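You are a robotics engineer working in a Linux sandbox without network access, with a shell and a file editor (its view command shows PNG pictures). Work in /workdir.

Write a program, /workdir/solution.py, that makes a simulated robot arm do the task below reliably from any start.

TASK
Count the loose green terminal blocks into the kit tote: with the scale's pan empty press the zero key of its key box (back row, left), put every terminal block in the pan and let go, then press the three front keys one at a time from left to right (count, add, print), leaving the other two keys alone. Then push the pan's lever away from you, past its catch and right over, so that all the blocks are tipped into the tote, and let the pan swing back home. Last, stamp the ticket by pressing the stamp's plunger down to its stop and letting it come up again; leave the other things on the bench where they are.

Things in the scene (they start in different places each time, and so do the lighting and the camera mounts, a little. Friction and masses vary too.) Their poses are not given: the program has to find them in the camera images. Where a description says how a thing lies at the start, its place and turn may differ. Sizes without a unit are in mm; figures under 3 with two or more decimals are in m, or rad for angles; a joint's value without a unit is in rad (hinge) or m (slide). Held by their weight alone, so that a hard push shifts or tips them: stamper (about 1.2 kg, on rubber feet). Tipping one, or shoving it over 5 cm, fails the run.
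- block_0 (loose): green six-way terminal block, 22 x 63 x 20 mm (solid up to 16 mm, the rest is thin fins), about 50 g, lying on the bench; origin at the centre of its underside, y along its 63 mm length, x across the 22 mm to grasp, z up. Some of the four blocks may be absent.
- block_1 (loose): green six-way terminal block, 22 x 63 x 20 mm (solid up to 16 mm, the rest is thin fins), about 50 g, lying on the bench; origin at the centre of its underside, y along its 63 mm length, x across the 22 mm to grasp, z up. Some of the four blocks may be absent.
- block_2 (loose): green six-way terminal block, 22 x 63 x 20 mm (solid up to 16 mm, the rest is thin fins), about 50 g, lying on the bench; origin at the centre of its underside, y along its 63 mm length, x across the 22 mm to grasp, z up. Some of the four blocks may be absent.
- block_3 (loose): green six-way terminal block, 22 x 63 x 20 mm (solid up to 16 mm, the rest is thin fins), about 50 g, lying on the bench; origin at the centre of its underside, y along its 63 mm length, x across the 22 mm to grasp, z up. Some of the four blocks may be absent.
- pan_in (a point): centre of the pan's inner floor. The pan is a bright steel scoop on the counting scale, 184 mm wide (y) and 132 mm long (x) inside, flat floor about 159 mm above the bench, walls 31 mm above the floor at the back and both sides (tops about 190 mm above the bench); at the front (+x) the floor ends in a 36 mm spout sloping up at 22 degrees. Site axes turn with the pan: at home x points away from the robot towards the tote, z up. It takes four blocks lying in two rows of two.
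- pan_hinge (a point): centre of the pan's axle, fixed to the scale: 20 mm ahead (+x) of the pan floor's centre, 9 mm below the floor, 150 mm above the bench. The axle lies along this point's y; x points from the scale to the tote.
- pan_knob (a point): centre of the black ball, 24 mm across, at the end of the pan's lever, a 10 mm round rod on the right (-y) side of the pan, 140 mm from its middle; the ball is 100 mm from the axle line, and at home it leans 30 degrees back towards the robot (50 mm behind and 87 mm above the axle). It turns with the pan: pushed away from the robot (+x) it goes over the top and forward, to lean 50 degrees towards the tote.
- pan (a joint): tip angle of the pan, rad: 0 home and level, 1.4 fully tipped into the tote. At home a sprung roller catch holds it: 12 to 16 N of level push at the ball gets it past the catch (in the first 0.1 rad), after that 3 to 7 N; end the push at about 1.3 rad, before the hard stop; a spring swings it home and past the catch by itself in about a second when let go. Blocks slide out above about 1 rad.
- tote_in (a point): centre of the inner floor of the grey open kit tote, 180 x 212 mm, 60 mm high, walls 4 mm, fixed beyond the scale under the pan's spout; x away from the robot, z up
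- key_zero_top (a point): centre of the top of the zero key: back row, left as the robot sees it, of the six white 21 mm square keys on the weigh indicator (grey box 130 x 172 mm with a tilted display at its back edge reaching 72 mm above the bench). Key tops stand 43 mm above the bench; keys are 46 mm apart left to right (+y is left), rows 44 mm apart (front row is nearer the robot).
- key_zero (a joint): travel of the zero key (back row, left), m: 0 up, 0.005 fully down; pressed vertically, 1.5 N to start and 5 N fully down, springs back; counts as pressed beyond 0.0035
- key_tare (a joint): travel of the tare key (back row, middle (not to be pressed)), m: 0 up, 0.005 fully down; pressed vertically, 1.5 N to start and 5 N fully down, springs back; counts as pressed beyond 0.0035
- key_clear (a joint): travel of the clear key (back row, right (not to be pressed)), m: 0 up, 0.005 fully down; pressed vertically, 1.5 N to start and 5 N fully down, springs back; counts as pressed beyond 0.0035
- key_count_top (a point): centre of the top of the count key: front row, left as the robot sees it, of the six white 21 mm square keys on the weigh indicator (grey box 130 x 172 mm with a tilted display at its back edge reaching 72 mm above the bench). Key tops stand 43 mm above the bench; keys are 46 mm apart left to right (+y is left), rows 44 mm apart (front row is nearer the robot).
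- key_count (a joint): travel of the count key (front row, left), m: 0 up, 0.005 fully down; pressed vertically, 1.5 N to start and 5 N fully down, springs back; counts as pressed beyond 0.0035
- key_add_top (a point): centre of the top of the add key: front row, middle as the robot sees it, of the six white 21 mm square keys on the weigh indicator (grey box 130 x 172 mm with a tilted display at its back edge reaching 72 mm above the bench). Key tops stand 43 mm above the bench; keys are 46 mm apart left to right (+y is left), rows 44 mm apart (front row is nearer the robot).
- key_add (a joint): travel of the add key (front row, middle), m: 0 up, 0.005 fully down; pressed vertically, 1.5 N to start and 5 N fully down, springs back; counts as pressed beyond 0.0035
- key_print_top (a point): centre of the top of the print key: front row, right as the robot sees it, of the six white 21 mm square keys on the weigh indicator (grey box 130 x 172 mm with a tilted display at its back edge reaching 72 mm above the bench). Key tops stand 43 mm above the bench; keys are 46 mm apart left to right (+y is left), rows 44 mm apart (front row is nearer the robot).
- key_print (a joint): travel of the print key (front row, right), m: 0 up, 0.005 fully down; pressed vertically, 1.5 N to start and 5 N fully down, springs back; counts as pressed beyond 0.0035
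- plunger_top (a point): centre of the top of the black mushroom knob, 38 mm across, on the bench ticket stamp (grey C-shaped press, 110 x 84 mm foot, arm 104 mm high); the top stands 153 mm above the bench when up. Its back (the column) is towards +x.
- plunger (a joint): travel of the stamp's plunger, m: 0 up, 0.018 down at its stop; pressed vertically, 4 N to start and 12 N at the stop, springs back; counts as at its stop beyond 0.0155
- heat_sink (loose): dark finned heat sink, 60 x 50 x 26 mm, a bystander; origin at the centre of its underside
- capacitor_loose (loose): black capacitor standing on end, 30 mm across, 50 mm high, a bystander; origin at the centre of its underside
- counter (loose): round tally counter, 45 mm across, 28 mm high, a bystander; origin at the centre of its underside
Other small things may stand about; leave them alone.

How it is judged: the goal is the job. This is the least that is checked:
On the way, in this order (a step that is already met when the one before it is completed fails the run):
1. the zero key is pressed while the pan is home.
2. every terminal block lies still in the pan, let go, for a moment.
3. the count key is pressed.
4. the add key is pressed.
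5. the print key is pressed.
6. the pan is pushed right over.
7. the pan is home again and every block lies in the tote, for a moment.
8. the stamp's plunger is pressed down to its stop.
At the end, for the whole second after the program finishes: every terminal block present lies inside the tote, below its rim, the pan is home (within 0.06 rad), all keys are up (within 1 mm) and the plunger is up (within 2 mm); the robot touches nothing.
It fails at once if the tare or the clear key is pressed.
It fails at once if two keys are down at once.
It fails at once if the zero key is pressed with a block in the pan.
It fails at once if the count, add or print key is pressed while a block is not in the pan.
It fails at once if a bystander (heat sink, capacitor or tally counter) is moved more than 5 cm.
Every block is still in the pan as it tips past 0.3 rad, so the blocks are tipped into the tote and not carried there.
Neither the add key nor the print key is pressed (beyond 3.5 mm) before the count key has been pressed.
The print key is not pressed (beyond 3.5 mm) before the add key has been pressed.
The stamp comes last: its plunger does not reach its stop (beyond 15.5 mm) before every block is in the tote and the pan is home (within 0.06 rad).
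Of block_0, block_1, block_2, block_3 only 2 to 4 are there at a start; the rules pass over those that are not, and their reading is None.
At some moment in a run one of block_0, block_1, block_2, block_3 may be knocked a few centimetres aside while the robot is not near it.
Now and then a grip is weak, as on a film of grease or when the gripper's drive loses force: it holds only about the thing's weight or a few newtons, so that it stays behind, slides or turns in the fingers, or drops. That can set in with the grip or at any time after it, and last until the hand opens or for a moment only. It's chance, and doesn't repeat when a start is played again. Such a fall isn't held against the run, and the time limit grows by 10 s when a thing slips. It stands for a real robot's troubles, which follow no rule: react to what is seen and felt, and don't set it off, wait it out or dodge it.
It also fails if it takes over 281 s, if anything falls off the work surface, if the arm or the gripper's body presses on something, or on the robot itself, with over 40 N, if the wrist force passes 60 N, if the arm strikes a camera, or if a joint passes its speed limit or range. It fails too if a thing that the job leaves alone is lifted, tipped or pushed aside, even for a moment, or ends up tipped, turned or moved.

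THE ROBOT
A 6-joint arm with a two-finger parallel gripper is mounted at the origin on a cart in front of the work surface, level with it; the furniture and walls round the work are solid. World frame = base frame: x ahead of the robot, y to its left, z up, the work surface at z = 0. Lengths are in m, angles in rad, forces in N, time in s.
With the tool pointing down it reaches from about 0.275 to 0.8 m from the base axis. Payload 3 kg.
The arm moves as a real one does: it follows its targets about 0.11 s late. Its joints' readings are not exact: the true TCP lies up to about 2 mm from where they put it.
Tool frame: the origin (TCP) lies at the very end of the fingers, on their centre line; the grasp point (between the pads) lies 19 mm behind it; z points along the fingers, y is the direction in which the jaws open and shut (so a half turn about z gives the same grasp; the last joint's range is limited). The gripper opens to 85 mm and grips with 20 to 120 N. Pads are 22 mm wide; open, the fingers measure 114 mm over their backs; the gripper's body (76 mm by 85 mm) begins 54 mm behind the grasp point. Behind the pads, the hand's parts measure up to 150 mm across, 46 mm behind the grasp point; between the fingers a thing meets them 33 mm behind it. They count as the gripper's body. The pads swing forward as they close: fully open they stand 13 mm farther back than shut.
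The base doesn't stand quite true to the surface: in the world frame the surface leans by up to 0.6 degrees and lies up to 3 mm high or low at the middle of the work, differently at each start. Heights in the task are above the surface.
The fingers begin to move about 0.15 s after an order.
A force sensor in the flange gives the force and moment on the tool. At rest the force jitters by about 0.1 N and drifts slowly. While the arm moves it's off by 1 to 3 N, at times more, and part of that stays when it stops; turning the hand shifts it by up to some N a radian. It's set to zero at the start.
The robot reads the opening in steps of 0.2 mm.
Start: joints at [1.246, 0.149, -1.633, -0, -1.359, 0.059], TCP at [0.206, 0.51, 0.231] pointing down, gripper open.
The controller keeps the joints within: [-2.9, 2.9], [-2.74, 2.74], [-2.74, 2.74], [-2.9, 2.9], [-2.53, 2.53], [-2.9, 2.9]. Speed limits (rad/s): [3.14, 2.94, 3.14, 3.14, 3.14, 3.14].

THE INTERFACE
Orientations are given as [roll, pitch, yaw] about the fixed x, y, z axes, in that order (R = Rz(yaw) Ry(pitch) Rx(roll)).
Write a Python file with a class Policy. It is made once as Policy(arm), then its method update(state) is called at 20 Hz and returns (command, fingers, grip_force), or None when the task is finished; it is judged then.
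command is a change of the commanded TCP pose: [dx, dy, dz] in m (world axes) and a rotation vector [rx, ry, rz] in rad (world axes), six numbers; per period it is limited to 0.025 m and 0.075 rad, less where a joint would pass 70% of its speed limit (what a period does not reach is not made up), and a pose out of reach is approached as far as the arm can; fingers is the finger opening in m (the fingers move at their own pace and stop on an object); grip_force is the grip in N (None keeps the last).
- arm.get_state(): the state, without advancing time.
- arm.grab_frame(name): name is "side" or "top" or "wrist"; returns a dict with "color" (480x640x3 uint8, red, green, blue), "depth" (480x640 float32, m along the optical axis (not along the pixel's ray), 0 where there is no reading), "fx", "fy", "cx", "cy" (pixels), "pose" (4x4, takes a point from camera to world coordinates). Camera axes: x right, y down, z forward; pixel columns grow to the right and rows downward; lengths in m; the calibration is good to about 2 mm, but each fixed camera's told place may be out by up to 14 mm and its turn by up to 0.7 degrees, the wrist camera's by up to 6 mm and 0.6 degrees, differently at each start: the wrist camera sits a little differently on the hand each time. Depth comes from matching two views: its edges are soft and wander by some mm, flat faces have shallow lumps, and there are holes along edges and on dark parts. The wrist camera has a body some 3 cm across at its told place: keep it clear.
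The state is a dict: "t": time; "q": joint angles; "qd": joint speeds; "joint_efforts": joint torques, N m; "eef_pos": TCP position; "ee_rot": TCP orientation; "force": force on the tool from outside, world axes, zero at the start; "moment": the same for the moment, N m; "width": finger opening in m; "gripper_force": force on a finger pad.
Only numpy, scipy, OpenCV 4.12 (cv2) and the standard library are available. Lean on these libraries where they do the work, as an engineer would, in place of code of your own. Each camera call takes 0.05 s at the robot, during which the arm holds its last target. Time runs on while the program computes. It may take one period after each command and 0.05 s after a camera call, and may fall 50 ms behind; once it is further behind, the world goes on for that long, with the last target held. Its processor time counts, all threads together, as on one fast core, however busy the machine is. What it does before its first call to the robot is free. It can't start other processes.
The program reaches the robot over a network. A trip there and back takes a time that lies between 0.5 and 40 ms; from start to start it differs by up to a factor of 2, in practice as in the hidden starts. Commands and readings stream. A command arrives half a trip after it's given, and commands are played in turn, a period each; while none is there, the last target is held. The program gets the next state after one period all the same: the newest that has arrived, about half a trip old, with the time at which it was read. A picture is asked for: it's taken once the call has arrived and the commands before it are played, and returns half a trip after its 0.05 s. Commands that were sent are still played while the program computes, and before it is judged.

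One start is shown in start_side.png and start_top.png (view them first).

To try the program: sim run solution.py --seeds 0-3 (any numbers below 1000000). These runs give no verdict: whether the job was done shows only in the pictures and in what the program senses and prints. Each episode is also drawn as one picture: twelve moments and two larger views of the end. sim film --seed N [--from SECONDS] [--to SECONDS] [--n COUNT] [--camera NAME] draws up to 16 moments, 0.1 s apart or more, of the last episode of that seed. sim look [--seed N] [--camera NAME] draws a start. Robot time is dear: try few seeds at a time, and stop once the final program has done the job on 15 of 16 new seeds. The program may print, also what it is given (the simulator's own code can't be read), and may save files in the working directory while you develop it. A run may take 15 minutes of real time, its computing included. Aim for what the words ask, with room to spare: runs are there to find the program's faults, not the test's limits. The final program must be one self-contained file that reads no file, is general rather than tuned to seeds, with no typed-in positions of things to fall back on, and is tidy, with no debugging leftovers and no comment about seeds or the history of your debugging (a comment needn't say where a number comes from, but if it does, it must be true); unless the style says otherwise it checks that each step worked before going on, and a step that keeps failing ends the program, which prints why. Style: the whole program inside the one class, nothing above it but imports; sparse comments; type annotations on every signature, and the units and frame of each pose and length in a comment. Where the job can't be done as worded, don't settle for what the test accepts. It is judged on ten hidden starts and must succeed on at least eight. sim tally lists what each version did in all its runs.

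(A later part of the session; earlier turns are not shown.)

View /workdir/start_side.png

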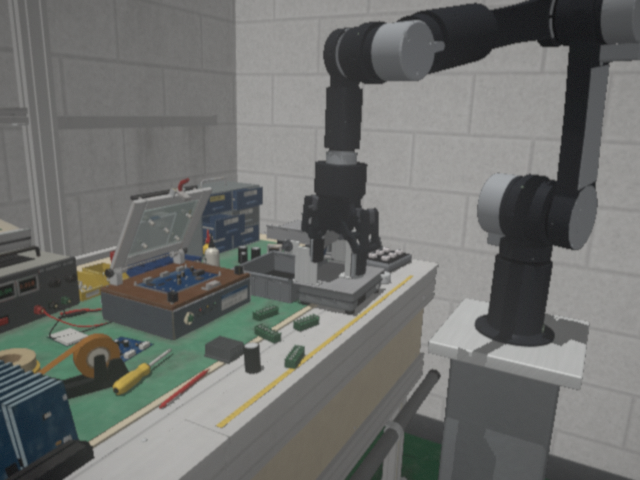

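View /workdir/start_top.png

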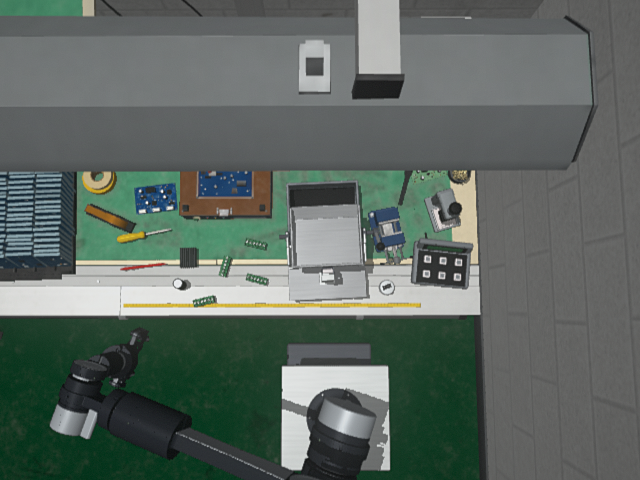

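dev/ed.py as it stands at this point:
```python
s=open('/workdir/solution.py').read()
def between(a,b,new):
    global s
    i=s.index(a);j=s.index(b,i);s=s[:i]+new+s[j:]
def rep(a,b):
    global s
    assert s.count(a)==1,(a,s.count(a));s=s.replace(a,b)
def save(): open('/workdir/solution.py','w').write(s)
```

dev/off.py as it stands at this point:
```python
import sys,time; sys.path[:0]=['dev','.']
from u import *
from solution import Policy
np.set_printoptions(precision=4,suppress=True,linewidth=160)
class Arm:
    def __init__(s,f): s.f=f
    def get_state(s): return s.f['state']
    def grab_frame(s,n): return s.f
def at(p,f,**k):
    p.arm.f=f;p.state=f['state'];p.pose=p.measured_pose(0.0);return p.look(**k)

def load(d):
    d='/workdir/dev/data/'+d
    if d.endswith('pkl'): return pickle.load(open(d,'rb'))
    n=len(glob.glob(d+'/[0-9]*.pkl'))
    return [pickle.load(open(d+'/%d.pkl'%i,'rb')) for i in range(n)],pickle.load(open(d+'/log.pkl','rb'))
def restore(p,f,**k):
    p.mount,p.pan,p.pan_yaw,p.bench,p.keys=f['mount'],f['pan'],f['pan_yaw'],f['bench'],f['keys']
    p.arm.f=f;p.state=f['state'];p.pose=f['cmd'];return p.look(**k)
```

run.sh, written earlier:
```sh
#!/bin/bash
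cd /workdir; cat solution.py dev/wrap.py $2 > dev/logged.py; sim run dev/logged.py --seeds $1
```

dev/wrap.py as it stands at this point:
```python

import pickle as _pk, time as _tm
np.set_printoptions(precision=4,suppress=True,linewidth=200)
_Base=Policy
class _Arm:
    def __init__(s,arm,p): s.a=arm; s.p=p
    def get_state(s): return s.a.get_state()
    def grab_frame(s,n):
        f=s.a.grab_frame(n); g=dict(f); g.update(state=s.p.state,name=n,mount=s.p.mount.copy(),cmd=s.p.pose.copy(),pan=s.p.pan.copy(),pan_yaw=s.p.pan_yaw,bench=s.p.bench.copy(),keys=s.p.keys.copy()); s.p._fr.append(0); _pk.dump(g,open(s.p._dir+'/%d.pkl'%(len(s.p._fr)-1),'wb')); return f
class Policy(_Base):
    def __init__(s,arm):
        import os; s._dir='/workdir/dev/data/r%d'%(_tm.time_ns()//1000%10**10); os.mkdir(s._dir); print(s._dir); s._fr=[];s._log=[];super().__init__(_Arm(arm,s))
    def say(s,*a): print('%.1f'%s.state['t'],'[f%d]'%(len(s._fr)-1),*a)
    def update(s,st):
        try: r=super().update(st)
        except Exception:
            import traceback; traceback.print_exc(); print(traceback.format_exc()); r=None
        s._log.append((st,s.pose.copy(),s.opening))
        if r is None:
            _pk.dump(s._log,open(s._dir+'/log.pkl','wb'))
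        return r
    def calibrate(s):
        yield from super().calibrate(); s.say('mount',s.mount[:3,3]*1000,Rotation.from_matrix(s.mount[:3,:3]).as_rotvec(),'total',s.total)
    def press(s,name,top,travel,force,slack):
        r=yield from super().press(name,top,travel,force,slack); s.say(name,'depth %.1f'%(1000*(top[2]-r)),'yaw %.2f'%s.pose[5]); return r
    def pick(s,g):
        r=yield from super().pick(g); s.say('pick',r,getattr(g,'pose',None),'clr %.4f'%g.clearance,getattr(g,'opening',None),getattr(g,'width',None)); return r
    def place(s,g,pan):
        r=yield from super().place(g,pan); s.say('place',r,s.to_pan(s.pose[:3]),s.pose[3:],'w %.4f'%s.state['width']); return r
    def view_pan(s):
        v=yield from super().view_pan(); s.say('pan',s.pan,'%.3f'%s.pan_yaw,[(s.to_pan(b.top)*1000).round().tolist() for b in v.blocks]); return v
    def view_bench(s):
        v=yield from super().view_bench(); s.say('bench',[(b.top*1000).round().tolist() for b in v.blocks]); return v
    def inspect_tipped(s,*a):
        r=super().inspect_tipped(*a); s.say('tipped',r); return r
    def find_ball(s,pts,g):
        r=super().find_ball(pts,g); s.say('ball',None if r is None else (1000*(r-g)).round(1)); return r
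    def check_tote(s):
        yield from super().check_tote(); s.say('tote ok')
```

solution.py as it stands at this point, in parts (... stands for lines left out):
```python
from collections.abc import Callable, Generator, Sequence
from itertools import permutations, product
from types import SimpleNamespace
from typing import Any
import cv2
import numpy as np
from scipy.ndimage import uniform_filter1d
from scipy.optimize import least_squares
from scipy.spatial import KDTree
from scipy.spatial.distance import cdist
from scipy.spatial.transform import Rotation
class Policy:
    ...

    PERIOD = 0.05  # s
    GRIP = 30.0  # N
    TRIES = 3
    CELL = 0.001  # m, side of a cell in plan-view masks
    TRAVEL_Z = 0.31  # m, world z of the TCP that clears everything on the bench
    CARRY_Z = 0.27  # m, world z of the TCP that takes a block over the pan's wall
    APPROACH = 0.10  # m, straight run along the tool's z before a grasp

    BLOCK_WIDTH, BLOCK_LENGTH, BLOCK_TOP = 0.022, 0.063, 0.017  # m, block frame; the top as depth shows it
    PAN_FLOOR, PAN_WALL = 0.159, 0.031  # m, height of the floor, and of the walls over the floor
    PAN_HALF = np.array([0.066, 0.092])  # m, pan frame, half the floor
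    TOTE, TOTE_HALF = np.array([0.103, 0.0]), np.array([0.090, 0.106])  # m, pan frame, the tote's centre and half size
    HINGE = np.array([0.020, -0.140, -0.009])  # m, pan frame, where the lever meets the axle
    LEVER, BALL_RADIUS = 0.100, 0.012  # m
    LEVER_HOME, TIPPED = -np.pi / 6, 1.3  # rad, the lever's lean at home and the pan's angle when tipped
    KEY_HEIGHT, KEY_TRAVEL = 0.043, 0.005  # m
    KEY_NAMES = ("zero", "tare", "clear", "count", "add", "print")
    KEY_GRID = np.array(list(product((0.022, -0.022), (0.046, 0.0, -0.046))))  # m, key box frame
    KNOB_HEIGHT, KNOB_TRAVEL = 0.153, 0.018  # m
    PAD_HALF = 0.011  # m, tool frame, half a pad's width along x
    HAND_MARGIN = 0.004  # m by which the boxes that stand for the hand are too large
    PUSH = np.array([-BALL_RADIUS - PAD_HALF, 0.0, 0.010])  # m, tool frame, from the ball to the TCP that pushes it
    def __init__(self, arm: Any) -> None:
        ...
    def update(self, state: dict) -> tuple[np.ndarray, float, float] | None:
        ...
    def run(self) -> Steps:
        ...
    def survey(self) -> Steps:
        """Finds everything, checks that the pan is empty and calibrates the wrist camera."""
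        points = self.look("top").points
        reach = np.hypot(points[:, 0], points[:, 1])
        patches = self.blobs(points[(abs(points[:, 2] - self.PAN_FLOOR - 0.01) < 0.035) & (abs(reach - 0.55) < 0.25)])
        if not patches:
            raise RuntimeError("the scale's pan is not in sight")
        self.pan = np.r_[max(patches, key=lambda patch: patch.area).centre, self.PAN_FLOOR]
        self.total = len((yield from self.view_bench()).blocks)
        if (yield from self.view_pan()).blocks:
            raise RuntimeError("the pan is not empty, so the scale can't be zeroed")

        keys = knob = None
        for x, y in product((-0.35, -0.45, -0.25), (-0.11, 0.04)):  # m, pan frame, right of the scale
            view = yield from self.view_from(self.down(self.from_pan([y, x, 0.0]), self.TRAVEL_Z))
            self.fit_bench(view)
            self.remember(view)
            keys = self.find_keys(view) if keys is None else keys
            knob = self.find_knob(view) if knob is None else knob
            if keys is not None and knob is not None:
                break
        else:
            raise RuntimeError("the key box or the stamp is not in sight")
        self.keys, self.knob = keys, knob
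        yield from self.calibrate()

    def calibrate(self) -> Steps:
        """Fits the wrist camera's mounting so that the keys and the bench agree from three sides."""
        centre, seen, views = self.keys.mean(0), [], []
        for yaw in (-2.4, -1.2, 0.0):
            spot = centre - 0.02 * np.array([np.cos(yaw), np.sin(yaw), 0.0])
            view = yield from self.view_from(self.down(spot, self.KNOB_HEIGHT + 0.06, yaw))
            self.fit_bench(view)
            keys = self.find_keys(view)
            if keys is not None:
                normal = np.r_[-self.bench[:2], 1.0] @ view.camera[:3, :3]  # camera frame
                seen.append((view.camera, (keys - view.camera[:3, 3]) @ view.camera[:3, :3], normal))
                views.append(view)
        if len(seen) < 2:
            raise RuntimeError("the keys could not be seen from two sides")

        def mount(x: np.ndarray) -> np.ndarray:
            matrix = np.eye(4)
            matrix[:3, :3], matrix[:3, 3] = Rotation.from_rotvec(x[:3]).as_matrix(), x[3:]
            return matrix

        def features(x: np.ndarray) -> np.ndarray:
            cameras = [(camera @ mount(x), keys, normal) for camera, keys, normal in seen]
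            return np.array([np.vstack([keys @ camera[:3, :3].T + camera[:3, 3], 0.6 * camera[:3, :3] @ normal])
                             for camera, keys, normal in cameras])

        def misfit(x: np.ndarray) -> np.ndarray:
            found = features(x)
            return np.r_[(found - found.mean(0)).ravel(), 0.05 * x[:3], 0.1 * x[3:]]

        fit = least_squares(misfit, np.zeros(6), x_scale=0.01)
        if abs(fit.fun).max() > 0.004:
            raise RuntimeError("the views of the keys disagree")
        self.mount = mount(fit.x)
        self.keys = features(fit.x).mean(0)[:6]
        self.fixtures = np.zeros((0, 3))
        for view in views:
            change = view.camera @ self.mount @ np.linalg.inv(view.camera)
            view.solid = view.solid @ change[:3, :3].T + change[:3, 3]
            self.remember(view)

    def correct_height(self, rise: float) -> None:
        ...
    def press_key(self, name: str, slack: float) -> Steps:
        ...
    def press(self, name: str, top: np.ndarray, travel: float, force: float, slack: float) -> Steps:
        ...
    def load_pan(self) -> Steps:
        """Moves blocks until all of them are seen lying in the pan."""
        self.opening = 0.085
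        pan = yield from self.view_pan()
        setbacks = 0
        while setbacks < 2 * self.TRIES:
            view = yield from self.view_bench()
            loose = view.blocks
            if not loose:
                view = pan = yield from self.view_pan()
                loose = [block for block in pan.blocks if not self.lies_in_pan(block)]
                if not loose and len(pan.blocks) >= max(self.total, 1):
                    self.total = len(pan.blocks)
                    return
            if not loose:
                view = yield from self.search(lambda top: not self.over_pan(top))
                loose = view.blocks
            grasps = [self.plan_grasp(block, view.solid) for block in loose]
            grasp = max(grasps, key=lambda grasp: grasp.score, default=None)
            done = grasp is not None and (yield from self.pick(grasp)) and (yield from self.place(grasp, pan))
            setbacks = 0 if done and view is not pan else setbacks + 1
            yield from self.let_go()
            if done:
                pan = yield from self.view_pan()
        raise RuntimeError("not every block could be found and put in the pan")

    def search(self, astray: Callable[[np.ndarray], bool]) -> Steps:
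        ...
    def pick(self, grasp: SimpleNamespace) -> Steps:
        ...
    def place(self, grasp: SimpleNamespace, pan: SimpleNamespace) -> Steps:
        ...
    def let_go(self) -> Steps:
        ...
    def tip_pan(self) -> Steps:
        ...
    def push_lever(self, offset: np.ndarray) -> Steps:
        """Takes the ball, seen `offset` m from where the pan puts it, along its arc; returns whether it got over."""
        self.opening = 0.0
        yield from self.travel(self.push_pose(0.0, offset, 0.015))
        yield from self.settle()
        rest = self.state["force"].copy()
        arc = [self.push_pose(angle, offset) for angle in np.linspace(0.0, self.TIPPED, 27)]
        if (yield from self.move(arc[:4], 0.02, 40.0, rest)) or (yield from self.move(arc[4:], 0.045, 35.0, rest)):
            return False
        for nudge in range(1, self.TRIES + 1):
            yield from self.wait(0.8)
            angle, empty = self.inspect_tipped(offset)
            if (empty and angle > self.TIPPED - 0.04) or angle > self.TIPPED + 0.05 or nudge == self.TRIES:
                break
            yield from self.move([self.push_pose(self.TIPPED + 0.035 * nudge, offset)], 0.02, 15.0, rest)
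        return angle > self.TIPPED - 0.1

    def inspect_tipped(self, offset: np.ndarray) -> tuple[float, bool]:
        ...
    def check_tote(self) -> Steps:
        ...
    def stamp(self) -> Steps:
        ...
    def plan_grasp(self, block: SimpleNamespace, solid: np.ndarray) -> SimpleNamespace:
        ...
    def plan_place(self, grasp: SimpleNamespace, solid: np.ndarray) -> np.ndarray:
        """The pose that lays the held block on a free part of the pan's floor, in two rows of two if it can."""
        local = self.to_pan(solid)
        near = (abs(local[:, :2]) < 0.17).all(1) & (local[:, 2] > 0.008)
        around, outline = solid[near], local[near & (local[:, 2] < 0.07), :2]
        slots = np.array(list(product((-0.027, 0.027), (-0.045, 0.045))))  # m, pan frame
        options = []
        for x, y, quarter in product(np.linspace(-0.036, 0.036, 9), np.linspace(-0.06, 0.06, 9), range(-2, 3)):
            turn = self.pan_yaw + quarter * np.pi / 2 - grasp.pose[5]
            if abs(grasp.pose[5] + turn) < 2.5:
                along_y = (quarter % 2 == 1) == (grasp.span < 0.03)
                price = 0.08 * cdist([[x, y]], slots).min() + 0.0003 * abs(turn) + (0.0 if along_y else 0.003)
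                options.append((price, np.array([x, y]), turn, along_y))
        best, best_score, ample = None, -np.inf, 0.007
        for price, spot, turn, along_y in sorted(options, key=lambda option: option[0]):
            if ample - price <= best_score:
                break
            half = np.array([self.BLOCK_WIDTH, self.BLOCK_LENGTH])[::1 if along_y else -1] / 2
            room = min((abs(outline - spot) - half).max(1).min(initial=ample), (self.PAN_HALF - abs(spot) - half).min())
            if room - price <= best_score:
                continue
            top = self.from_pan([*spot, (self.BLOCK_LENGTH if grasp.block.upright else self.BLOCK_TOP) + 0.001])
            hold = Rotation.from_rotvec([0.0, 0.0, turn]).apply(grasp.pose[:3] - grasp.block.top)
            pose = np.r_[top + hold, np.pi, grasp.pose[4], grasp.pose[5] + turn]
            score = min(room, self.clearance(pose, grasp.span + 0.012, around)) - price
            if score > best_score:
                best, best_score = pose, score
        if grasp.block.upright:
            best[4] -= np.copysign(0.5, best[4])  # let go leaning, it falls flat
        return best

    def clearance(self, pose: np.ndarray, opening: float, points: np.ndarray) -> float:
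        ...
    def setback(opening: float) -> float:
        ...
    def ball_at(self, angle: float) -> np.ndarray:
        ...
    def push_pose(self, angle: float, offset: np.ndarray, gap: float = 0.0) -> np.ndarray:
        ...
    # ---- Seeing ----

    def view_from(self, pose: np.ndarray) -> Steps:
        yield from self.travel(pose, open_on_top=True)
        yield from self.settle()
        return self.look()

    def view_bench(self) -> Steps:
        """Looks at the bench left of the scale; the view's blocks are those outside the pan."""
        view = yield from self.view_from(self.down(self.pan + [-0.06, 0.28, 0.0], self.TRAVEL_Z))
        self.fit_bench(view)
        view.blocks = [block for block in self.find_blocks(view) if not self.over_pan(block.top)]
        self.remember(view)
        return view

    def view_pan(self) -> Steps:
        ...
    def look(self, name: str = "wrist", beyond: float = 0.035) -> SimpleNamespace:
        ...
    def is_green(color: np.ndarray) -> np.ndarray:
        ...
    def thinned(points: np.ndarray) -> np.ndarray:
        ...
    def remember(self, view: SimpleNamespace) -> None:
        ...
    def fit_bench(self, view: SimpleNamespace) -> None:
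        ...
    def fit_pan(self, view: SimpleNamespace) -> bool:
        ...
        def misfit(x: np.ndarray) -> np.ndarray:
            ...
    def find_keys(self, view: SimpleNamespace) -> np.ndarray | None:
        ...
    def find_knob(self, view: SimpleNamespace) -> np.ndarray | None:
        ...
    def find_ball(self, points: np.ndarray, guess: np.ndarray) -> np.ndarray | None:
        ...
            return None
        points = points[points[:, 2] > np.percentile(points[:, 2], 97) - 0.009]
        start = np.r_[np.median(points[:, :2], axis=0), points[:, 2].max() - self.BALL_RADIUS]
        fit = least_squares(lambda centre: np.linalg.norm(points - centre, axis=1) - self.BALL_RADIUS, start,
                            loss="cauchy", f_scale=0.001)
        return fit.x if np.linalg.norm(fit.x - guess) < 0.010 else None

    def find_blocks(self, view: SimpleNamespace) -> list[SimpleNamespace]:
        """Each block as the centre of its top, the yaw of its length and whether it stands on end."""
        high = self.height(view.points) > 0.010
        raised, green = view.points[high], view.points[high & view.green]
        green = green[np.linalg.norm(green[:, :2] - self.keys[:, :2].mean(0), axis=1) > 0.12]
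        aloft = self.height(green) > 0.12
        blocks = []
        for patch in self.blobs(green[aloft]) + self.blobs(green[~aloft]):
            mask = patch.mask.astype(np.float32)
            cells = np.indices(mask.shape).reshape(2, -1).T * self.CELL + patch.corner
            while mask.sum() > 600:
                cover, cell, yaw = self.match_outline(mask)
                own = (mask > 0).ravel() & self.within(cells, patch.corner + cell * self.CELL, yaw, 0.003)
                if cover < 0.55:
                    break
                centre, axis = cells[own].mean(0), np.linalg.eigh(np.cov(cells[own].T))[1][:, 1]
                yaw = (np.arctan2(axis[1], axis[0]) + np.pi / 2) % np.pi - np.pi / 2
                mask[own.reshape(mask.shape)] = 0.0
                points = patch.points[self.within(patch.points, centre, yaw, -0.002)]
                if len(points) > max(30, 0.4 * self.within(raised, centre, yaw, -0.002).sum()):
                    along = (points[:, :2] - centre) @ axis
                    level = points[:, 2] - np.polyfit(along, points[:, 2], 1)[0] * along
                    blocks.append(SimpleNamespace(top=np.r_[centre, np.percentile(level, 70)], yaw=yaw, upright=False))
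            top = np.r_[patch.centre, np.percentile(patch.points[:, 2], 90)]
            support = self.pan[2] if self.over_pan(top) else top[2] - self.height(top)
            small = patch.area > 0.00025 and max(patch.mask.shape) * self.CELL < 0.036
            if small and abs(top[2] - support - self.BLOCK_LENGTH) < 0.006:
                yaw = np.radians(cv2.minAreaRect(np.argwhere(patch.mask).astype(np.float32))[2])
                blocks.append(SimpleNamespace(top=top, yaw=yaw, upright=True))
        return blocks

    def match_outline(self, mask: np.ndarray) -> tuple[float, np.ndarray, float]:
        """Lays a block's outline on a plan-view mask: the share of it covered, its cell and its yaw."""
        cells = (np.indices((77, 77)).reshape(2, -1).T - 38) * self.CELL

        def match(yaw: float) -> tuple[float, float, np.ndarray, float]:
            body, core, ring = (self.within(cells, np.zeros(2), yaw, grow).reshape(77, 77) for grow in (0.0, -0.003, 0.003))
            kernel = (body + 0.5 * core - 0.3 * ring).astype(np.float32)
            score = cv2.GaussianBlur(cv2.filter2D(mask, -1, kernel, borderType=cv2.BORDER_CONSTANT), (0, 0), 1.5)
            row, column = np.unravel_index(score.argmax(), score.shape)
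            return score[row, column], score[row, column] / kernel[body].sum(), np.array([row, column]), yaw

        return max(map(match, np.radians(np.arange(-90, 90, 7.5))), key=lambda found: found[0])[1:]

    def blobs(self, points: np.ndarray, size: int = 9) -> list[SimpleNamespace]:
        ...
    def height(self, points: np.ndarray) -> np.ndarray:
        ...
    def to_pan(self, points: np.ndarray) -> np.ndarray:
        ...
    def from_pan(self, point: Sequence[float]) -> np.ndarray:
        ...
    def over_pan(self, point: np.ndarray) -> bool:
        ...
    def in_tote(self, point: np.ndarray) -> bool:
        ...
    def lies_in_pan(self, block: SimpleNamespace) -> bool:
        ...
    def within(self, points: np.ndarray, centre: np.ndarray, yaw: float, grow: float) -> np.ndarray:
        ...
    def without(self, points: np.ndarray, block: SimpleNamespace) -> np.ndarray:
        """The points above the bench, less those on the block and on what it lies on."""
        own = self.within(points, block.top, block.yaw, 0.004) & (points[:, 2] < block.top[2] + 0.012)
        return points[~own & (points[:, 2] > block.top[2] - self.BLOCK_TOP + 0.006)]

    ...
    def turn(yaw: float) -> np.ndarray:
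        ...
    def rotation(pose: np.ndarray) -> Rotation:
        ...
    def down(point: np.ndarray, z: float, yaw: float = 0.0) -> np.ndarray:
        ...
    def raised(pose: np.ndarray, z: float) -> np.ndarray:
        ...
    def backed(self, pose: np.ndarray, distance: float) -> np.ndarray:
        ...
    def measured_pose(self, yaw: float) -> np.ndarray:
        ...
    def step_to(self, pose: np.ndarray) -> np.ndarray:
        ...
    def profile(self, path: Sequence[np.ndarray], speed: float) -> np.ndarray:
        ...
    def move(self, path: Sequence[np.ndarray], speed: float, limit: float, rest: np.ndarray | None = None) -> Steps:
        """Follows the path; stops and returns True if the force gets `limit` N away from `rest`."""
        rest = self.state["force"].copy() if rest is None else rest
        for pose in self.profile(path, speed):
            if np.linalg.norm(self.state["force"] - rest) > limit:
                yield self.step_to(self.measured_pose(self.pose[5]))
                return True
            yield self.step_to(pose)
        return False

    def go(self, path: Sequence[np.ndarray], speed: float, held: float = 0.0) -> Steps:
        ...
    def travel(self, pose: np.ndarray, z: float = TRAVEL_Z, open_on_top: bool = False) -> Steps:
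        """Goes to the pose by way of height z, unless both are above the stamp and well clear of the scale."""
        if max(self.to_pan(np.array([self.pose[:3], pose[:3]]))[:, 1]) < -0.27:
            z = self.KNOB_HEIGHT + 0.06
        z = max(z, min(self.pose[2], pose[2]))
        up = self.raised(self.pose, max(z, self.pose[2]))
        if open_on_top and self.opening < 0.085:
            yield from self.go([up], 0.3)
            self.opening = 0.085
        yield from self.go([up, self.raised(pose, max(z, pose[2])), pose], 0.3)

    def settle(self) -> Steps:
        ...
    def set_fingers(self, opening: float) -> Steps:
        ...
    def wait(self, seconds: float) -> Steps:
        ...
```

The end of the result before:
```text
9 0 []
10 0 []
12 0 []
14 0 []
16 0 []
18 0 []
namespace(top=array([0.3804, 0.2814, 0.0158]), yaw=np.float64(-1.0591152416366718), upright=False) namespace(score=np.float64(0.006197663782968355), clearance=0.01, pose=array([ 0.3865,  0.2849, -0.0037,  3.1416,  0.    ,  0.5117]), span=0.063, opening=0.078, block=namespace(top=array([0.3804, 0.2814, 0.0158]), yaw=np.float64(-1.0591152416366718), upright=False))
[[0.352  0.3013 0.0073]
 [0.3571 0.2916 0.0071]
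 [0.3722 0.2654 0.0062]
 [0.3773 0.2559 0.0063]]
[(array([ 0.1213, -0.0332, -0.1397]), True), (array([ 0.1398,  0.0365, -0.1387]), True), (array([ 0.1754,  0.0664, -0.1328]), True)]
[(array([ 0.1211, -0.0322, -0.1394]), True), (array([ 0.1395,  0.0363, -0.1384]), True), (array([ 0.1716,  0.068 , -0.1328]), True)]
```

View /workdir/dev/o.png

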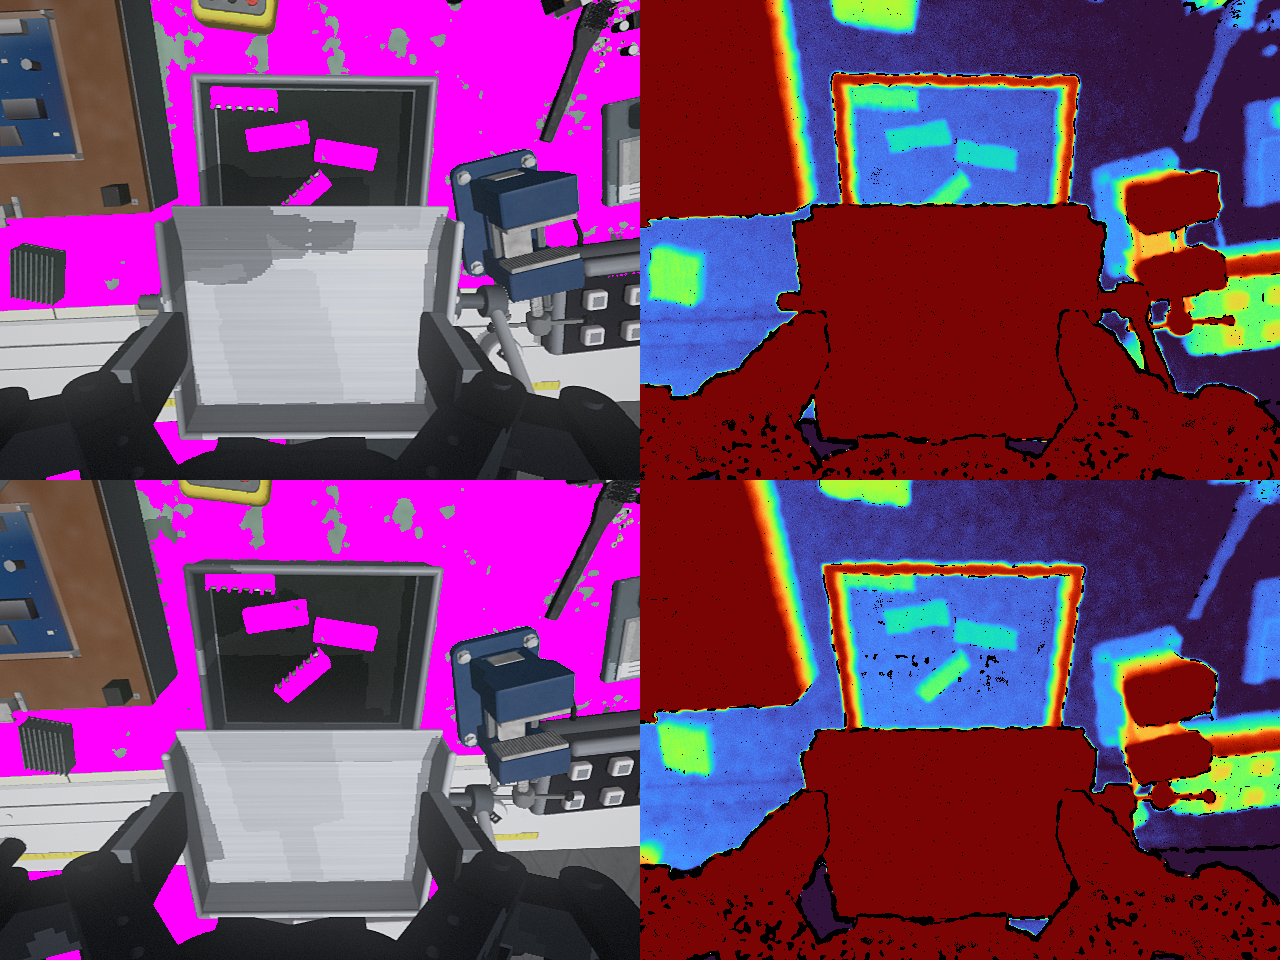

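```bash
cd /workdir; python3 - <<'E'
import sys; sys.path.insert(0,'dev')
from ed import *
between('    def find_blocks','    def match_outline','''    def find_blocks(self, view: SimpleNamespace) -> list[SimpleNamespace]:
        """Each block as the centre of its top, the yaw of its length and whether it stands on end."""
        heights = self.height(view.points)
        off_display = np.linalg.norm(view.points[:, :2] - self.keys[:, :2].mean(0), axis=1) > 0.12
        blocks = []
        for layer in (off_display & (heights > 0.010) & (heights < 0.13), heights > self.PAN_FLOOR + 0.005):
            for patch in self.blobs(view.points[layer & view.green]):
                top = np.r_[patch.centre, np.percentile(patch.points[:, 2], 90)]
                support = self.pan[2] if self.over_pan(top) else top[2] - self.height(top)
                small = patch.area > 0.00025 and max(patch.mask.shape) * self.CELL < 0.036
                if small and abs(top[2] - support - self.BLOCK_LENGTH) < 0.006:
                    yaw = np.radians(cv2.minAreaRect(np.argwhere(patch.mask).astype(np.float32))[2])
                    blocks.append(SimpleNamespace(top=top, yaw=yaw, upright=True))
                else:
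                    blocks += self.split_patch(patch, view.points[layer & (view.points[:, 2] < top[2] + 0.01)])
        return blocks

    def split_patch(self, patch: SimpleNamespace, scene: np.ndarray) -> list[SimpleNamespace]:
        """The lying blocks that make up a green patch; `scene` is the points of any colour at its level."""
        mask, blocks = patch.mask.astype(np.float32), []
        cells = np.indices(mask.shape).reshape(2, -1).T * self.CELL + patch.corner
        while mask.sum() > 600:
            cover, cell, yaw = self.match_outline(mask)
            if cover < 0.55:
                break
            own = (mask > 0).ravel() & self.within(cells, patch.corner + cell * self.CELL, yaw, 0.003)
            mask[own.reshape(mask.shape)] = 0.0
            centre, axis = cells[own].mean(0), np.linalg.eigh(np.cov(cells[own].T))[1][:, 1]
            yaw = (np.arctan2(axis[1], axis[0]) + np.pi / 2) % np.pi - np.pi / 2
            points = patch.points[self.within(patch.points, centre, yaw, -0.002)]
            if len(points) > max(30, 0.4 * self.within(scene, centre, yaw, -0.002).sum()):
                along = (points[:, :2] - centre) @ axis
                level = points[:, 2] - np.polyfit(along, points[:, 2], 1)[0] * along
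                blocks.append(SimpleNamespace(top=np.r_[centre, np.percentile(level, 70)], yaw=yaw, upright=False))
        return blocks

''')
rep('''        """The points above the bench, less those on the block and on what it lies on."""
        own = self.within(points, block.top, block.yaw, 0.004) & (points[:, 2] < block.top[2] + 0.012)
        return points[~own & (points[:, 2] > block.top[2] - self.BLOCK_TOP + 0.006)]
''','''        """The points less those on the block, on its soft edge and on what it lies on."""
        rise = points[:, 2] - block.top[2]
        own = self.within(points, block.top, block.yaw, 0.004) & (rise < 0.012)
        edge = self.within(points, block.top, block.yaw, 0.011) & (rise < -0.006)
        return points[~own & ~edge & (rise > 0.006 - self.BLOCK_TOP)]
''')
rep('''        for x, y, quarter in product(np.linspace(-0.036, 0.036, 9), np.linspace(-0.06, 0.06, 9), range(-2, 3)):''','''        for x, y, quarter, fall in product(np.linspace(-0.045, 0.045, 11), np.linspace(-0.075, 0.075, 11),
                                           range(-2, 3), (0.001, 0.022)):''')
rep('''                price = 0.08 * cdist([[x, y]], slots).min() + 0.0003 * abs(turn) + (0.0 if along_y else 0.003)
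                options.append((price, np.array([x, y]), turn, along_y))''','''                price = 0.06 * cdist([[x, y]], slots).min() + 0.0003 * abs(turn) + 0.15 * fall + 0.002 * (not along_y)
                options.append((price, np.array([x, y]), turn, along_y, fall))''')
rep("for price, spot, turn, along_y in","for price, spot, turn, along_y, fall in")
rep("self.BLOCK_TOP) + 0.001])","self.BLOCK_TOP) + fall])")
rep("ample = None, -np.inf, 0.007","ample = None, -np.inf, 0.006")
save()
E
cat > dev/replay.py <<'E'
import sys; sys.path.insert(0,'dev')
from off import *
for d in sys.argv[1:]:
    fr,log=load(d);p=Policy(Arm(fr[0]));out=[]
    for i,f in enumerate(fr):
        if f['name']!='wrist' or not f['keys'].any(): continue
        v=restore(p,f);bs=p.find_blocks(v)
        out.append('%d:%s'%(i,''.join(sorted('U' if b.upright else 'p' if p.over_pan(b.top) else 't' if p.in_tote(b.top) else 'b' for b in bs))))
    print(d,*out)
E
python3 dev/replay.py r4404203965 r4404460599 run_1799224188793419773.pkl run_1799224231991602933.pkl run_1799223925454200755.pkl
cat > dev/stand.py <<'E'

_Logged=Policy
class Policy(_Logged):
    """Test only: first sets the scene up with one block on end and one dropped in the tote."""
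    def load_pan(s):
        s.opening=0.085
        yield from s.view_pan()
        v=yield from s.view_bench()
        b=max(v.blocks,key=lambda b:s.plan_grasp(b,v.solid).score)
        yaw=b.yaw if np.cos(b.yaw)>0 else b.yaw+np.pi
        g=s.plan_grasp(b,v.solid); g.pose=np.r_[b.top+[0,0,-0.006],np.pi,-0.75,yaw]; g.pose[:2]+=0.008*np.array([np.cos(yaw),np.sin(yaw)]); g.span=0.022; g.opening=0.042; g.clearance=0.0
        assert (yield from s.pick(g))
        q=np.r_[b.top[:2],0.15,np.pi,-0.75+np.pi/2,yaw]
        yield from s.go([s.raised(s.pose,0.15),q,s.raised(q,0.06)],0.15); yield from s.settle()
        yield from s.move([s.raised(q,0.02)],0.015,4.0); yield from s.wait(0.3); yield from s.set_fingers(0.06); yield from s.go([s.raised(s.pose,0.2)],0.08)
        v=yield from s.view_bench()
        s.say([b.upright for b in v.blocks])
        g=max([s.plan_grasp(b,v.solid) for b in v.blocks if not b.upright],key=lambda g:g.score)
        assert (yield from s.pick(g))
        yield from s.go([s.backed(s.pose,0.1)],0.15)
        yield from s.travel(s.down(s.from_pan([0.15,0.02,0]),0.22,1.57),0.27); yield from s.settle(); yield from s.let_go()
        yield from super().load_pan()
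E
dev/run.sh 13 dev/stand.py
```

```text
r4404203965 5: 6: 7: 8: 9: 10:bbbb 11:bb 12:bbbb 13:bbb 14:bbbb 15:bbb 16:bbb 17:bbb 18:bb 19:bb 20:pp 21:ppp 22:b 23:b 24:ppp 25:pppp 26: 27:pppp 28:pppp 29:ttt 30:ttt 31:ttt 32:tttt 33: 34:tttt 35: 36:ttt 37: 38: 39: 40:
r4404460599 5: 6: 7: 8: 9:bbb 10:bbbb 11:bbb 12:bbbb 13:bbbb 14:bbbb 15:bbb 16:bbb 17:b 18:bb 19:bb 20:pp 21:bppp 22:b 23:b 24:ppp 25:pppp 26: 27:pppp 28:pppp 29:ttt 30:tt 31:tttt 32: 33:
run_1799224188793419773.pkl 5: 6: 7: 8: 9: 10:bb 11:bb 12: 13:p 14:b 15:b 16: 17:pp 18: 19:pp 20:pp 21:t 22:tt 23:tt 24: 25:
run_1799224231991602933.pkl 5: 6: 7: 8: 9:bb 10:bbb 11:bb 12: 13:bp 14:bb 15:bb 16: 17:pp 18:b 19:b 20: 21:ppp 22: 23:ppp 24:ppp 25:tt 26:ttt 27:ttt 28: 29:
run_1799223925454200755.pkl 4: 5: 6: 7: 8:b 9:bb 10:bb 11: 12:bp 13:b 14:b 15:p 16:pp 17: 18:pp 19:pp 20: 21:tt 22:tt 23: 24:
seed 13: stopped at 39.53 s: the arm or the gripper's body pressed on something with over 40 N (gripper body on test_jig_c19) (39.53 s, 2.04 s of it while the program computed)
  peaks (forces smoothed over 0.04 s; joint_speed as a share of its limit): {'wrist_N': 38.54, 'joint_speed': 0.63}
  printed:
    /workdir/dev/data/r4814213845
    3.1 [f1] bench [[444.0, 351.0, 22.0], [519.0, 480.0, 22.0]]
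    5.3 [f2] pan [0.4567 0.0295 0.1632] 0.001 []
    15.1 [f7] mount [-2.2885 -1.6923 -0.426 ] [-0.0046 -0.0051 -0.0011] total 2
    21.2 [f7] zero key depth 9.6 yaw -0.26
    23.9 [f9] pan [0.457  0.0327 0.159 ] -0.002 []
    25.8 [f10] bench [[443.0, 356.0, 18.0], [518.0, 486.0, 18.0]]
    33.9 [f11] pick True [ 0.5232  0.4733  0.0116  3.1416 -0.75   -1.2109] clr 0.0000 0.042 0.020832
seed 13 drawn, picture: /workdir/pics/film_10_13.png
1 run
```

```bash
cd /workdir; sed -i 's/q=np.r_\[b.top\[:2\],0.15,np.pi,-0.75+np.pi\/2,yaw\]/q=np.r_[0.45,0.25,0.15,np.pi,-0.75+np.pi\/2,1.57]/; s/\[s.raised(s.pose,0.15),q,s.raised(q,0.06)\]/[s.raised(s.pose,0.27),s.raised(q,0.27),s.raised(q,0.07)]/' dev/stand.py; dev/run.sh 13 dev/stand.py
```

```text
seed 13: ran (124.57 s, 3.88 s of it while the program computed)
  peaks (forces smoothed over 0.04 s; joint_speed as a share of its limit): {'wrist_N': 18.39, 'joint_speed': 0.64}
  printed:
    /workdir/dev/data/r4911330585
    2.0 [f1] bench [[444.0, 351.0, 22.0], [518.0, 481.0, 22.0]]
    4.2 [f2] pan [0.4567 0.0295 0.1632] 0.000 []
    13.7 [f7] mount [-2.1453 -1.6823 -0.4197] [-0.0045 -0.0052 -0.0013] total 2
    19.8 [f7] zero key depth 9.7 yaw -0.26
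    22.5 [f9] pan [0.4571 0.033  0.1589] 0.002 []
    24.5 [f10] bench [[444.0, 356.0, 18.0], [518.0, 486.0, 18.0]]
    32.5 [f11] pick True [ 0.5233  0.4727  0.0116  3.1416 -0.75   -1.2179] clr 0.0000 0.042 0.020832
    48.3 [f12] bench [[444.0, 356.0, 18.0], [451.0, 249.0, 63.0]]
    48.3 [f12] [False, True]
    53.4 [f13] pick True [ 0.4447  0.3551 -0.0018  3.1416  0.      0.5993] clr 0.0100 0.078 0.061194
    60.2 [f14] pan [0.457  0.0329 0.1588] -0.002 []
    61.9 [f15] bench [[450.0, 249.0, 62.0]]
    67.6 [f16] pick True [0.4505 0.2494 0.0493 3.1416 0.     1.5708] clr 0.0100 0.042 0.021018
    74.3 [f17] place True [-0.027   0.045   0.0507] [ 3.1416 -0.5     1.5692] w 0.0210
    78.2 [f18] pan [0.4572 0.0334 0.1588] -0.001 [[-28.0, 39.0, 18.0]]
    80.1 [f19] bench []
    82.0 [f20] pan [0.4571 0.033  0.1588] 0.004 [[-28.0, 40.0, 18.0]]
    There is no room to grasp a block.
    85.2 [f22] pick False [0.5659 0.1179 0.0097 3.1416 0.2    0.1285] clr -0.0109 0.042 None
    87.4 [f23] bench []
    89.3 [f24] pan [0.4572 0.033  0.1588] -0.000 [[-27.0, 41.0, 18.0]]
    There is no room to grasp a block.
    92.8 [f26] pick False [0.5654 0.118  0.0094 3.1416 0.2    0.1084] clr -0.0111 0.042 None
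    95.0 [f27] bench []
    96.9 [f28] pan [0.457  0.0329 0.1588] 0.002 [[-28.0, 40.0, 18.0]]
    There is no room to grasp a block.
    100.3 [f30] pick False [0.5653 0.1178 0.0096 3.1416 0.2    0.142 ] clr -0.0110 0.042 None
    102.5 [f31] bench []
    104.4 [f32] pan [0.4571 0.0328 0.1588] -0.003 [[-28.0, 40.0, 18.0]]
    There is no room to grasp a block.
    107.8 [f34] pick False [0.5658 0.1179 0.0096 3.1416 0.2    0.1251] clr -0.0110 0.042 None
    109.9 [f35] bench []
    111.8 [f36] pan [0.4572 0.0329 0.1588] 0.001 [[-28.0, 40.0, 18.0]]
    There is no room to grasp a block.
    115.1 [f38] pick False [0.5662 0.1181 0.0095 3.1416 0.2    0.1184] clr -0.0110 0.042 None
    117.3 [f39] bench []
    119.1 [f40] pan [0.4571 0.0328 0.1588] 0.003 [[-27.0, 41.0, 18.0]]
    There is no room to grasp a block.
    122.4 [f42] pick False [0.5664 0.1181 0.0093 3.1416 0.2    0.1131] clr -0.0110 0.042 None
    Stopped: not every block could be found and put in the pan.
seed 13 drawn, picture: /workdir/pics/film_11_13.png
1 run
```

```bash
cd /workdir; python3 - <<'E'
import sys; sys.path.insert(0,'dev')
from ed import *
between('        self.total = len((yield from self.view_bench()).blocks)','        centre, seen, views =','''        views = [(yield from self.view_bench(0.38)), (yield from self.view_pan())]
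        self.total = len(views[0].blocks)
        if views[1].blocks:
            raise RuntimeError("the pan is not empty, so the scale can't be zeroed")

        keys = knob = None
        for y, x in product((-0.35, -0.45, -0.25), (-0.11, 0.04)):  # m, pan frame
            views.append((yield from self.view_from(self.down(self.from_pan([x, y, 0.0]), self.TRAVEL_Z))))
            self.fit_bench(views[-1])
            keys = self.find_keys(views[-1]) if keys is None else keys
            knob = self.find_knob(views[-1]) if knob is None else knob
            if keys is not None and knob is not None:
                break
        else:
            raise RuntimeError("the key box or the stamp is not in sight")
        self.keys, self.knob = keys, knob
        yield from self.calibrate(views)

    def calibrate(self, views: list[SimpleNamespace]) -> Steps:
        """Fits the wrist camera's mounting so that keys and bench agree from three sides; redoes the earlier views."""
''')
rep("centre, seen, views = self.keys.mean(0), [], []","centre, seen = self.keys.mean(0), []")
rep('''            view = yield from self.view_from(self.down(spot, self.KNOB_HEIGHT + 0.06, yaw))
''','''            view = yield from self.view_from(self.down(spot, self.HOP_Z, yaw))
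            views.append(view)
''')
rep('''normal))
                views.append(view)
''','''normal))
''')
rep("z = self.KNOB_HEIGHT + 0.06","z = self.HOP_Z")
rep('''    APPROACH =''','''    HOP_Z = 0.213  # m, world z of the TCP that clears the stamp and the key box
    APPROACH =''')
rep('''            loose = view.blocks
            if not loose:
                view = pan''','''            loose = view.blocks
            self.total = max(self.total, len(loose))
            if not loose:
                view = pan''')
rep('''    def view_bench(self) -> Steps:
        """Looks at the bench left of the scale; the view's blocks are those outside the pan."""
        view = yield from self.view_from(self.down(self.pan + [-0.06, 0.28, 0.0], self.TRAVEL_Z))''','''    def view_bench(self, side: float = 0.28) -> Steps:
        """Looks at the bench `side` m left of the pan; the view's blocks are those outside the pan."""
        view = yield from self.view_from(self.down(np.array([self.VIEW_X, self.pan[1] + side]), self.TRAVEL_Z + 0.015))''')
rep('''    APPROACH =''','''    VIEW_X = 0.435  # m, world x of the TCP from which the wrist camera takes in the bench's near part
    APPROACH =''')
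rep('''        rest = self.state["force"].copy()
        for pose in self.profile(path, speed):
            if np.linalg.norm(self.state["force"] - rest) > 25.0:''','''        limit = max(np.linalg.norm(self.state["force"]) + 10.0, 25.0)  # N
        for pose in self.profile(path, speed):
            if np.linalg.norm(self.state["force"]) > limit:''')
save()
w=open('dev/wrap.py').read()
w=w.replace("def calibrate(s):\n        yield from super().calibrate()","def calibrate(s,v):\n        yield from super().calibrate(v)").replace("def view_bench(s):\n        v=yield from super().view_bench()","def view_bench(s,*a):\n        v=yield from super().view_bench(*a)")
w=w.replace("'yaw %.2f'%s.pose[5])","'yaw %.2f'%s.pose[5],'clr %.3f'%s.clearance(s.raised(s.pose,r),0.0,s.fixtures[np.linalg.norm(s.fixtures-top,axis=1)>0.03]))")
open('dev/wrap.py','w').write(w)
E
rm -rf dev/data/r4814213845; df -h /workdir | tail -1; dev/run.sh 6,11,12,25 | grep -v ' pan \['
```

```text
/dev/vda        252G  3.0G   79G   4% /
seed 6: ran (146.82 s, 5.67 s of it while the program computed)
  peaks (forces smoothed over 0.04 s; joint_speed as a share of its limit): {'wrist_N': 23.42, 'joint_speed': 0.48}
  printed:
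    /workdir/dev/data/r5144825955
    2.3 [f1] bench [[364.0, 260.0, 25.0], [492.0, 251.0, 23.0], [505.0, 363.0, 23.0], [516.0, 441.0, 23.0]]
    14.8 [f7] mount [-2.2304 -0.7143 -0.1938] [0.0045 0.0027 0.0013] total 4
    20.9 [f7] zero key depth 10.2 yaw -0.00 clr 0.010
    25.6 [f10] bench [[367.0, 261.0, 20.0], [494.0, 252.0, 18.0], [508.0, 365.0, 19.0], [528.0, 505.0, 19.0]]
    30.9 [f11] pick True [0.5074 0.3633 0.0064 3.1416 0.     0.2634] clr 0.0100 0.042 0.021204
    38.4 [f12] place True [-0.027   0.045   0.0047] [ 3.1416 -0.      1.5568] w 0.0212
    44.3 [f14] bench [[366.0, 262.0, 20.0], [493.0, 252.0, 18.0], [529.0, 505.0, 19.0]]
    49.8 [f15] pick True [ 0.4928  0.2525  0.0064  3.1416  0.     -0.3553] clr 0.0100 0.042 0.021018
    57.3 [f16] place True [-0.027  -0.045   0.0047] [ 3.1416  0.     -1.5828] w 0.0210
    63.2 [f18] bench [[366.0, 261.0, 20.0], [529.0, 506.0, 19.0]]
    68.6 [f19] pick True [ 0.3677  0.2617  0.0072  3.1416  0.     -0.6844] clr 0.0100 0.042 0.021204
    76.0 [f20] place True [ 0.027  -0.045   0.0047] [ 3.1416  0.     -1.577 ] w 0.0212
    82.0 [f22] bench [[528.0, 505.0, 19.0]]
    87.4 [f23] pick True [ 0.5297  0.5038  0.0081  3.1416 -0.2     0.2279] clr 0.0100 0.042 0.021018
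    97.0 [f24] place True [0.045  0.0441 0.0069] [ 3.1416 -0.2    -1.5796] w 0.0210
    103.0 [f26] bench []
    110.8 [f27] count key depth 4.9 yaw 0.79 clr 0.008
    115.7 [f27] add key depth 4.7 yaw 0.26 clr 0.004
    120.5 [f27] print key depth 4.6 yaw -0.26 clr 0.006
    123.7 [f28] ball [ 0.8  0.7 -0.8]
    130.5 [f29] ball [-0.1 -0.8 -0.4]
    130.5 [f29] tipped (np.float64(1.3023207331713778), np.True_)
    134.8 [f31] tote ok
    144.0 [f32] stamp's plunger depth 18.2 yaw 0.00 clr 0.014
    Done: 4 blocks counted into the tote and the ticket stamped.
seed 11: ran (107.28 s, 3.07 s of it while the program computed)
  peaks (forces smoothed over 0.04 s; joint_speed as a share of its limit): {'wrist_N': 23.27, 'joint_speed': 0.51}
  printed:
    /workdir/dev/data/r5144794421
    2.2 [f1] bench [[356.0, 406.0, 12.0], [494.0, 447.0, 11.0]]
    13.4 [f6] mount [-0.5186 -5.5049 -1.6552] [ 0.0032 -0.0092 -0.0023] total 2
    18.6 [f6] zero key depth 4.2 yaw 0.00 clr 0.019
    23.2 [f9] bench [[364.0, 412.0, 13.0], [500.0, 454.0, 13.0]]
    A block has moved: looking again.
    25.2 [f10] pick False [ 0.3637  0.4123 -0.0003  3.1416  0.     -0.7034] clr 0.0100 0.042 None
    28.6 [f11] bench [[417.0, 428.0, 13.0], [500.0, 454.0, 13.0]]
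    34.3 [f12] pick True [ 0.4171  0.4281 -0.0004  3.1416  0.     -0.7649] clr 0.0100 0.042 0.021018
    41.4 [f13] place True [-0.027  -0.045   0.0047] [ 3.1416 -0.     -1.6169] w 0.0210
    47.3 [f15] bench [[500.0, 455.0, 13.0]]
    52.8 [f16] pick True [ 0.501   0.4539 -0.0004  3.1416  0.     -1.0326] clr 0.0100 0.042 0.021018
    60.0 [f17] place True [ 0.027  -0.045   0.0047] [ 3.1416  0.     -1.6221] w 0.0210
    65.9 [f19] bench []
    73.3 [f20] count key depth 5.0 yaw 0.00 clr 0.035
    77.0 [f20] add key depth 4.9 yaw 0.00 clr 0.034
    80.5 [f20] print key depth 4.5 yaw 0.00 clr 0.039
    83.9 [f21] ball [-0.2  0.1 -0.5]
    90.7 [f22] ball [ 0.4 -0.2  0.7]
    90.7 [f22] tipped (np.float64(1.2984476703059218), np.True_)
    95.0 [f24] tote ok
    104.4 [f25] stamp's plunger depth 18.0 yaw 0.00 clr 0.012
    Done: 2 blocks counted into the tote and the ticket stamped.
seed 12: ran (151.21 s, 7.68 s of it while the program computed)
  peaks (forces smoothed over 0.04 s; joint_speed as a share of its limit): {'wrist_N': 21.46, 'joint_speed': 0.47}
  printed:
    /workdir/dev/data/r5144794828
    2.7 [f1] bench [[364.0, 302.0, 20.0], [396.0, 397.0, 20.0], [494.0, 240.0, 20.0], [518.0, 493.0, 21.0]]
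    15.3 [f7] mount [-0.1948  0.9606  0.4556] [0.0027 0.0045 0.0012] total 4
    21.4 [f7] zero key depth 9.7 yaw -0.00 clr 0.017
    26.1 [f10] bench [[365.0, 300.0, 16.0], [406.0, 399.0, 15.0], [495.0, 239.0, 17.0], [518.0, 491.0, 16.0]]
    31.7 [f11] pick True [0.517  0.4896 0.003  3.1416 0.     0.2881] clr 0.0100 0.042 0.021018
    39.5 [f12] place True [-0.027   0.045   0.0047] [ 3.1416 -0.      1.5492] w 0.0210
    45.8 [f14] bench [[365.0, 301.0, 16.0], [406.0, 399.0, 15.0], [495.0, 239.0, 17.0]]
    51.5 [f15] pick True [0.3659 0.3004 0.0033 3.1416 0.     0.6752] clr 0.0100 0.042 0.021204
    58.9 [f16] place True [0.027  0.045  0.0047] [3.1416 0.     1.5509] w 0.0210
    65.1 [f18] bench [[406.0, 400.0, 15.0], [495.0, 239.0, 17.0]]
    71.5 [f19] pick True [0.4066 0.4064 0.0018 3.1416 0.     1.5551] clr 0.0100 0.042 0.021018
    79.1 [f20] place True [0.     0.055  0.0257] [3.1416 0.     1.5475] w 0.0210
    85.1 [f22] bench [[494.0, 239.0, 17.0]]
    90.7 [f23] pick True [0.4952 0.2385 0.0068 3.1416 0.2    0.7621] clr 0.0091 0.042 0.021018
    100.2 [f24] place True [ 0.027  -0.0441  0.0069] [ 3.1416  0.2    -1.5906] w 0.0210
    106.6 [f26] bench []
    114.6 [f27] count key depth 4.9 yaw 0.52 clr 0.015
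    119.5 [f27] add key depth 4.8 yaw 0.00 clr 0.009
    124.2 [f27] print key depth 4.6 yaw -0.26 clr 0.010
    127.4 [f28] ball [-0.1  0.4 -0.2]
    134.4 [f29] ball [ 0.6 -0.1  1.3]
    134.4 [f29] tipped (np.float64(1.2946688224201481), np.True_)
    139.1 [f31] tote ok
    148.3 [f32] stamp's plunger depth 17.9 yaw 0.00 clr 0.012
    Done: 4 blocks counted into the tote and the ticket stamped.
seed 25: ran (105.58 s, 3.54 s of it while the program computed)
  peaks (forces smoothed over 0.04 s; joint_speed as a share of its limit): {'wrist_N': 24.78, 'joint_speed': 0.42}
  printed:
    /workdir/dev/data/r5144794251
    2.6 [f1] bench [[431.0, 234.0, 19.0], [452.0, 441.0, 20.0]]
    15.2 [f7] mount [ 2.9696 -4.0048 -1.1901] [-0.0029  0.0065  0.0014] total 2
    21.1 [f7] zero key depth 8.3 yaw 0.26 clr 0.014
    25.7 [f10] bench [[432.0, 228.0, 17.0], [455.0, 436.0, 17.0]]
    30.9 [f11] pick True [0.4326 0.2275 0.004  3.1416 0.     0.0789] clr 0.0100 0.042 0.021204
    39.1 [f12] place True [-0.027   0.045   0.0047] [ 3.1416 -0.      1.5642] w 0.0212
    44.9 [f14] bench [[455.0, 436.0, 17.0]]
    50.9 [f15] pick True [0.4555 0.4341 0.0031 3.1416 0.     1.5057] clr 0.0100 0.042 0.021204
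    58.7 [f16] place True [0.027  0.045  0.0047] [3.1416 0.     1.5586] w 0.0210
    64.6 [f18] bench []
    72.1 [f19] count key depth 4.9 yaw -0.52 clr 0.015
    75.7 [f19] add key depth 4.9 yaw -0.52 clr 0.034
    79.3 [f19] print key depth 4.7 yaw -0.52 clr 0.034
    82.4 [f20] ball [ 0.3  0.5 -0.4]
    89.2 [f21] ball [-0.5 -0.5 -1.2]
    89.2 [f21] tipped (np.float64(1.3053350644800044), np.True_)
    93.6 [f23] tote ok
    102.8 [f24] stamp's plunger depth 17.7 yaw 0.00 clr 0.012
    Done: 2 blocks counted into the tote and the ticket stamped.
seed 6 drawn, picture: /workdir/pics/film_15_6.png
seed 11 drawn, picture: /workdir/pics/film_15_11.png
seed 12 drawn, picture: /workdir/pics/film_15_12.png
seed 25 drawn, picture: /workdir/pics/film_15_25.png
4 run
```

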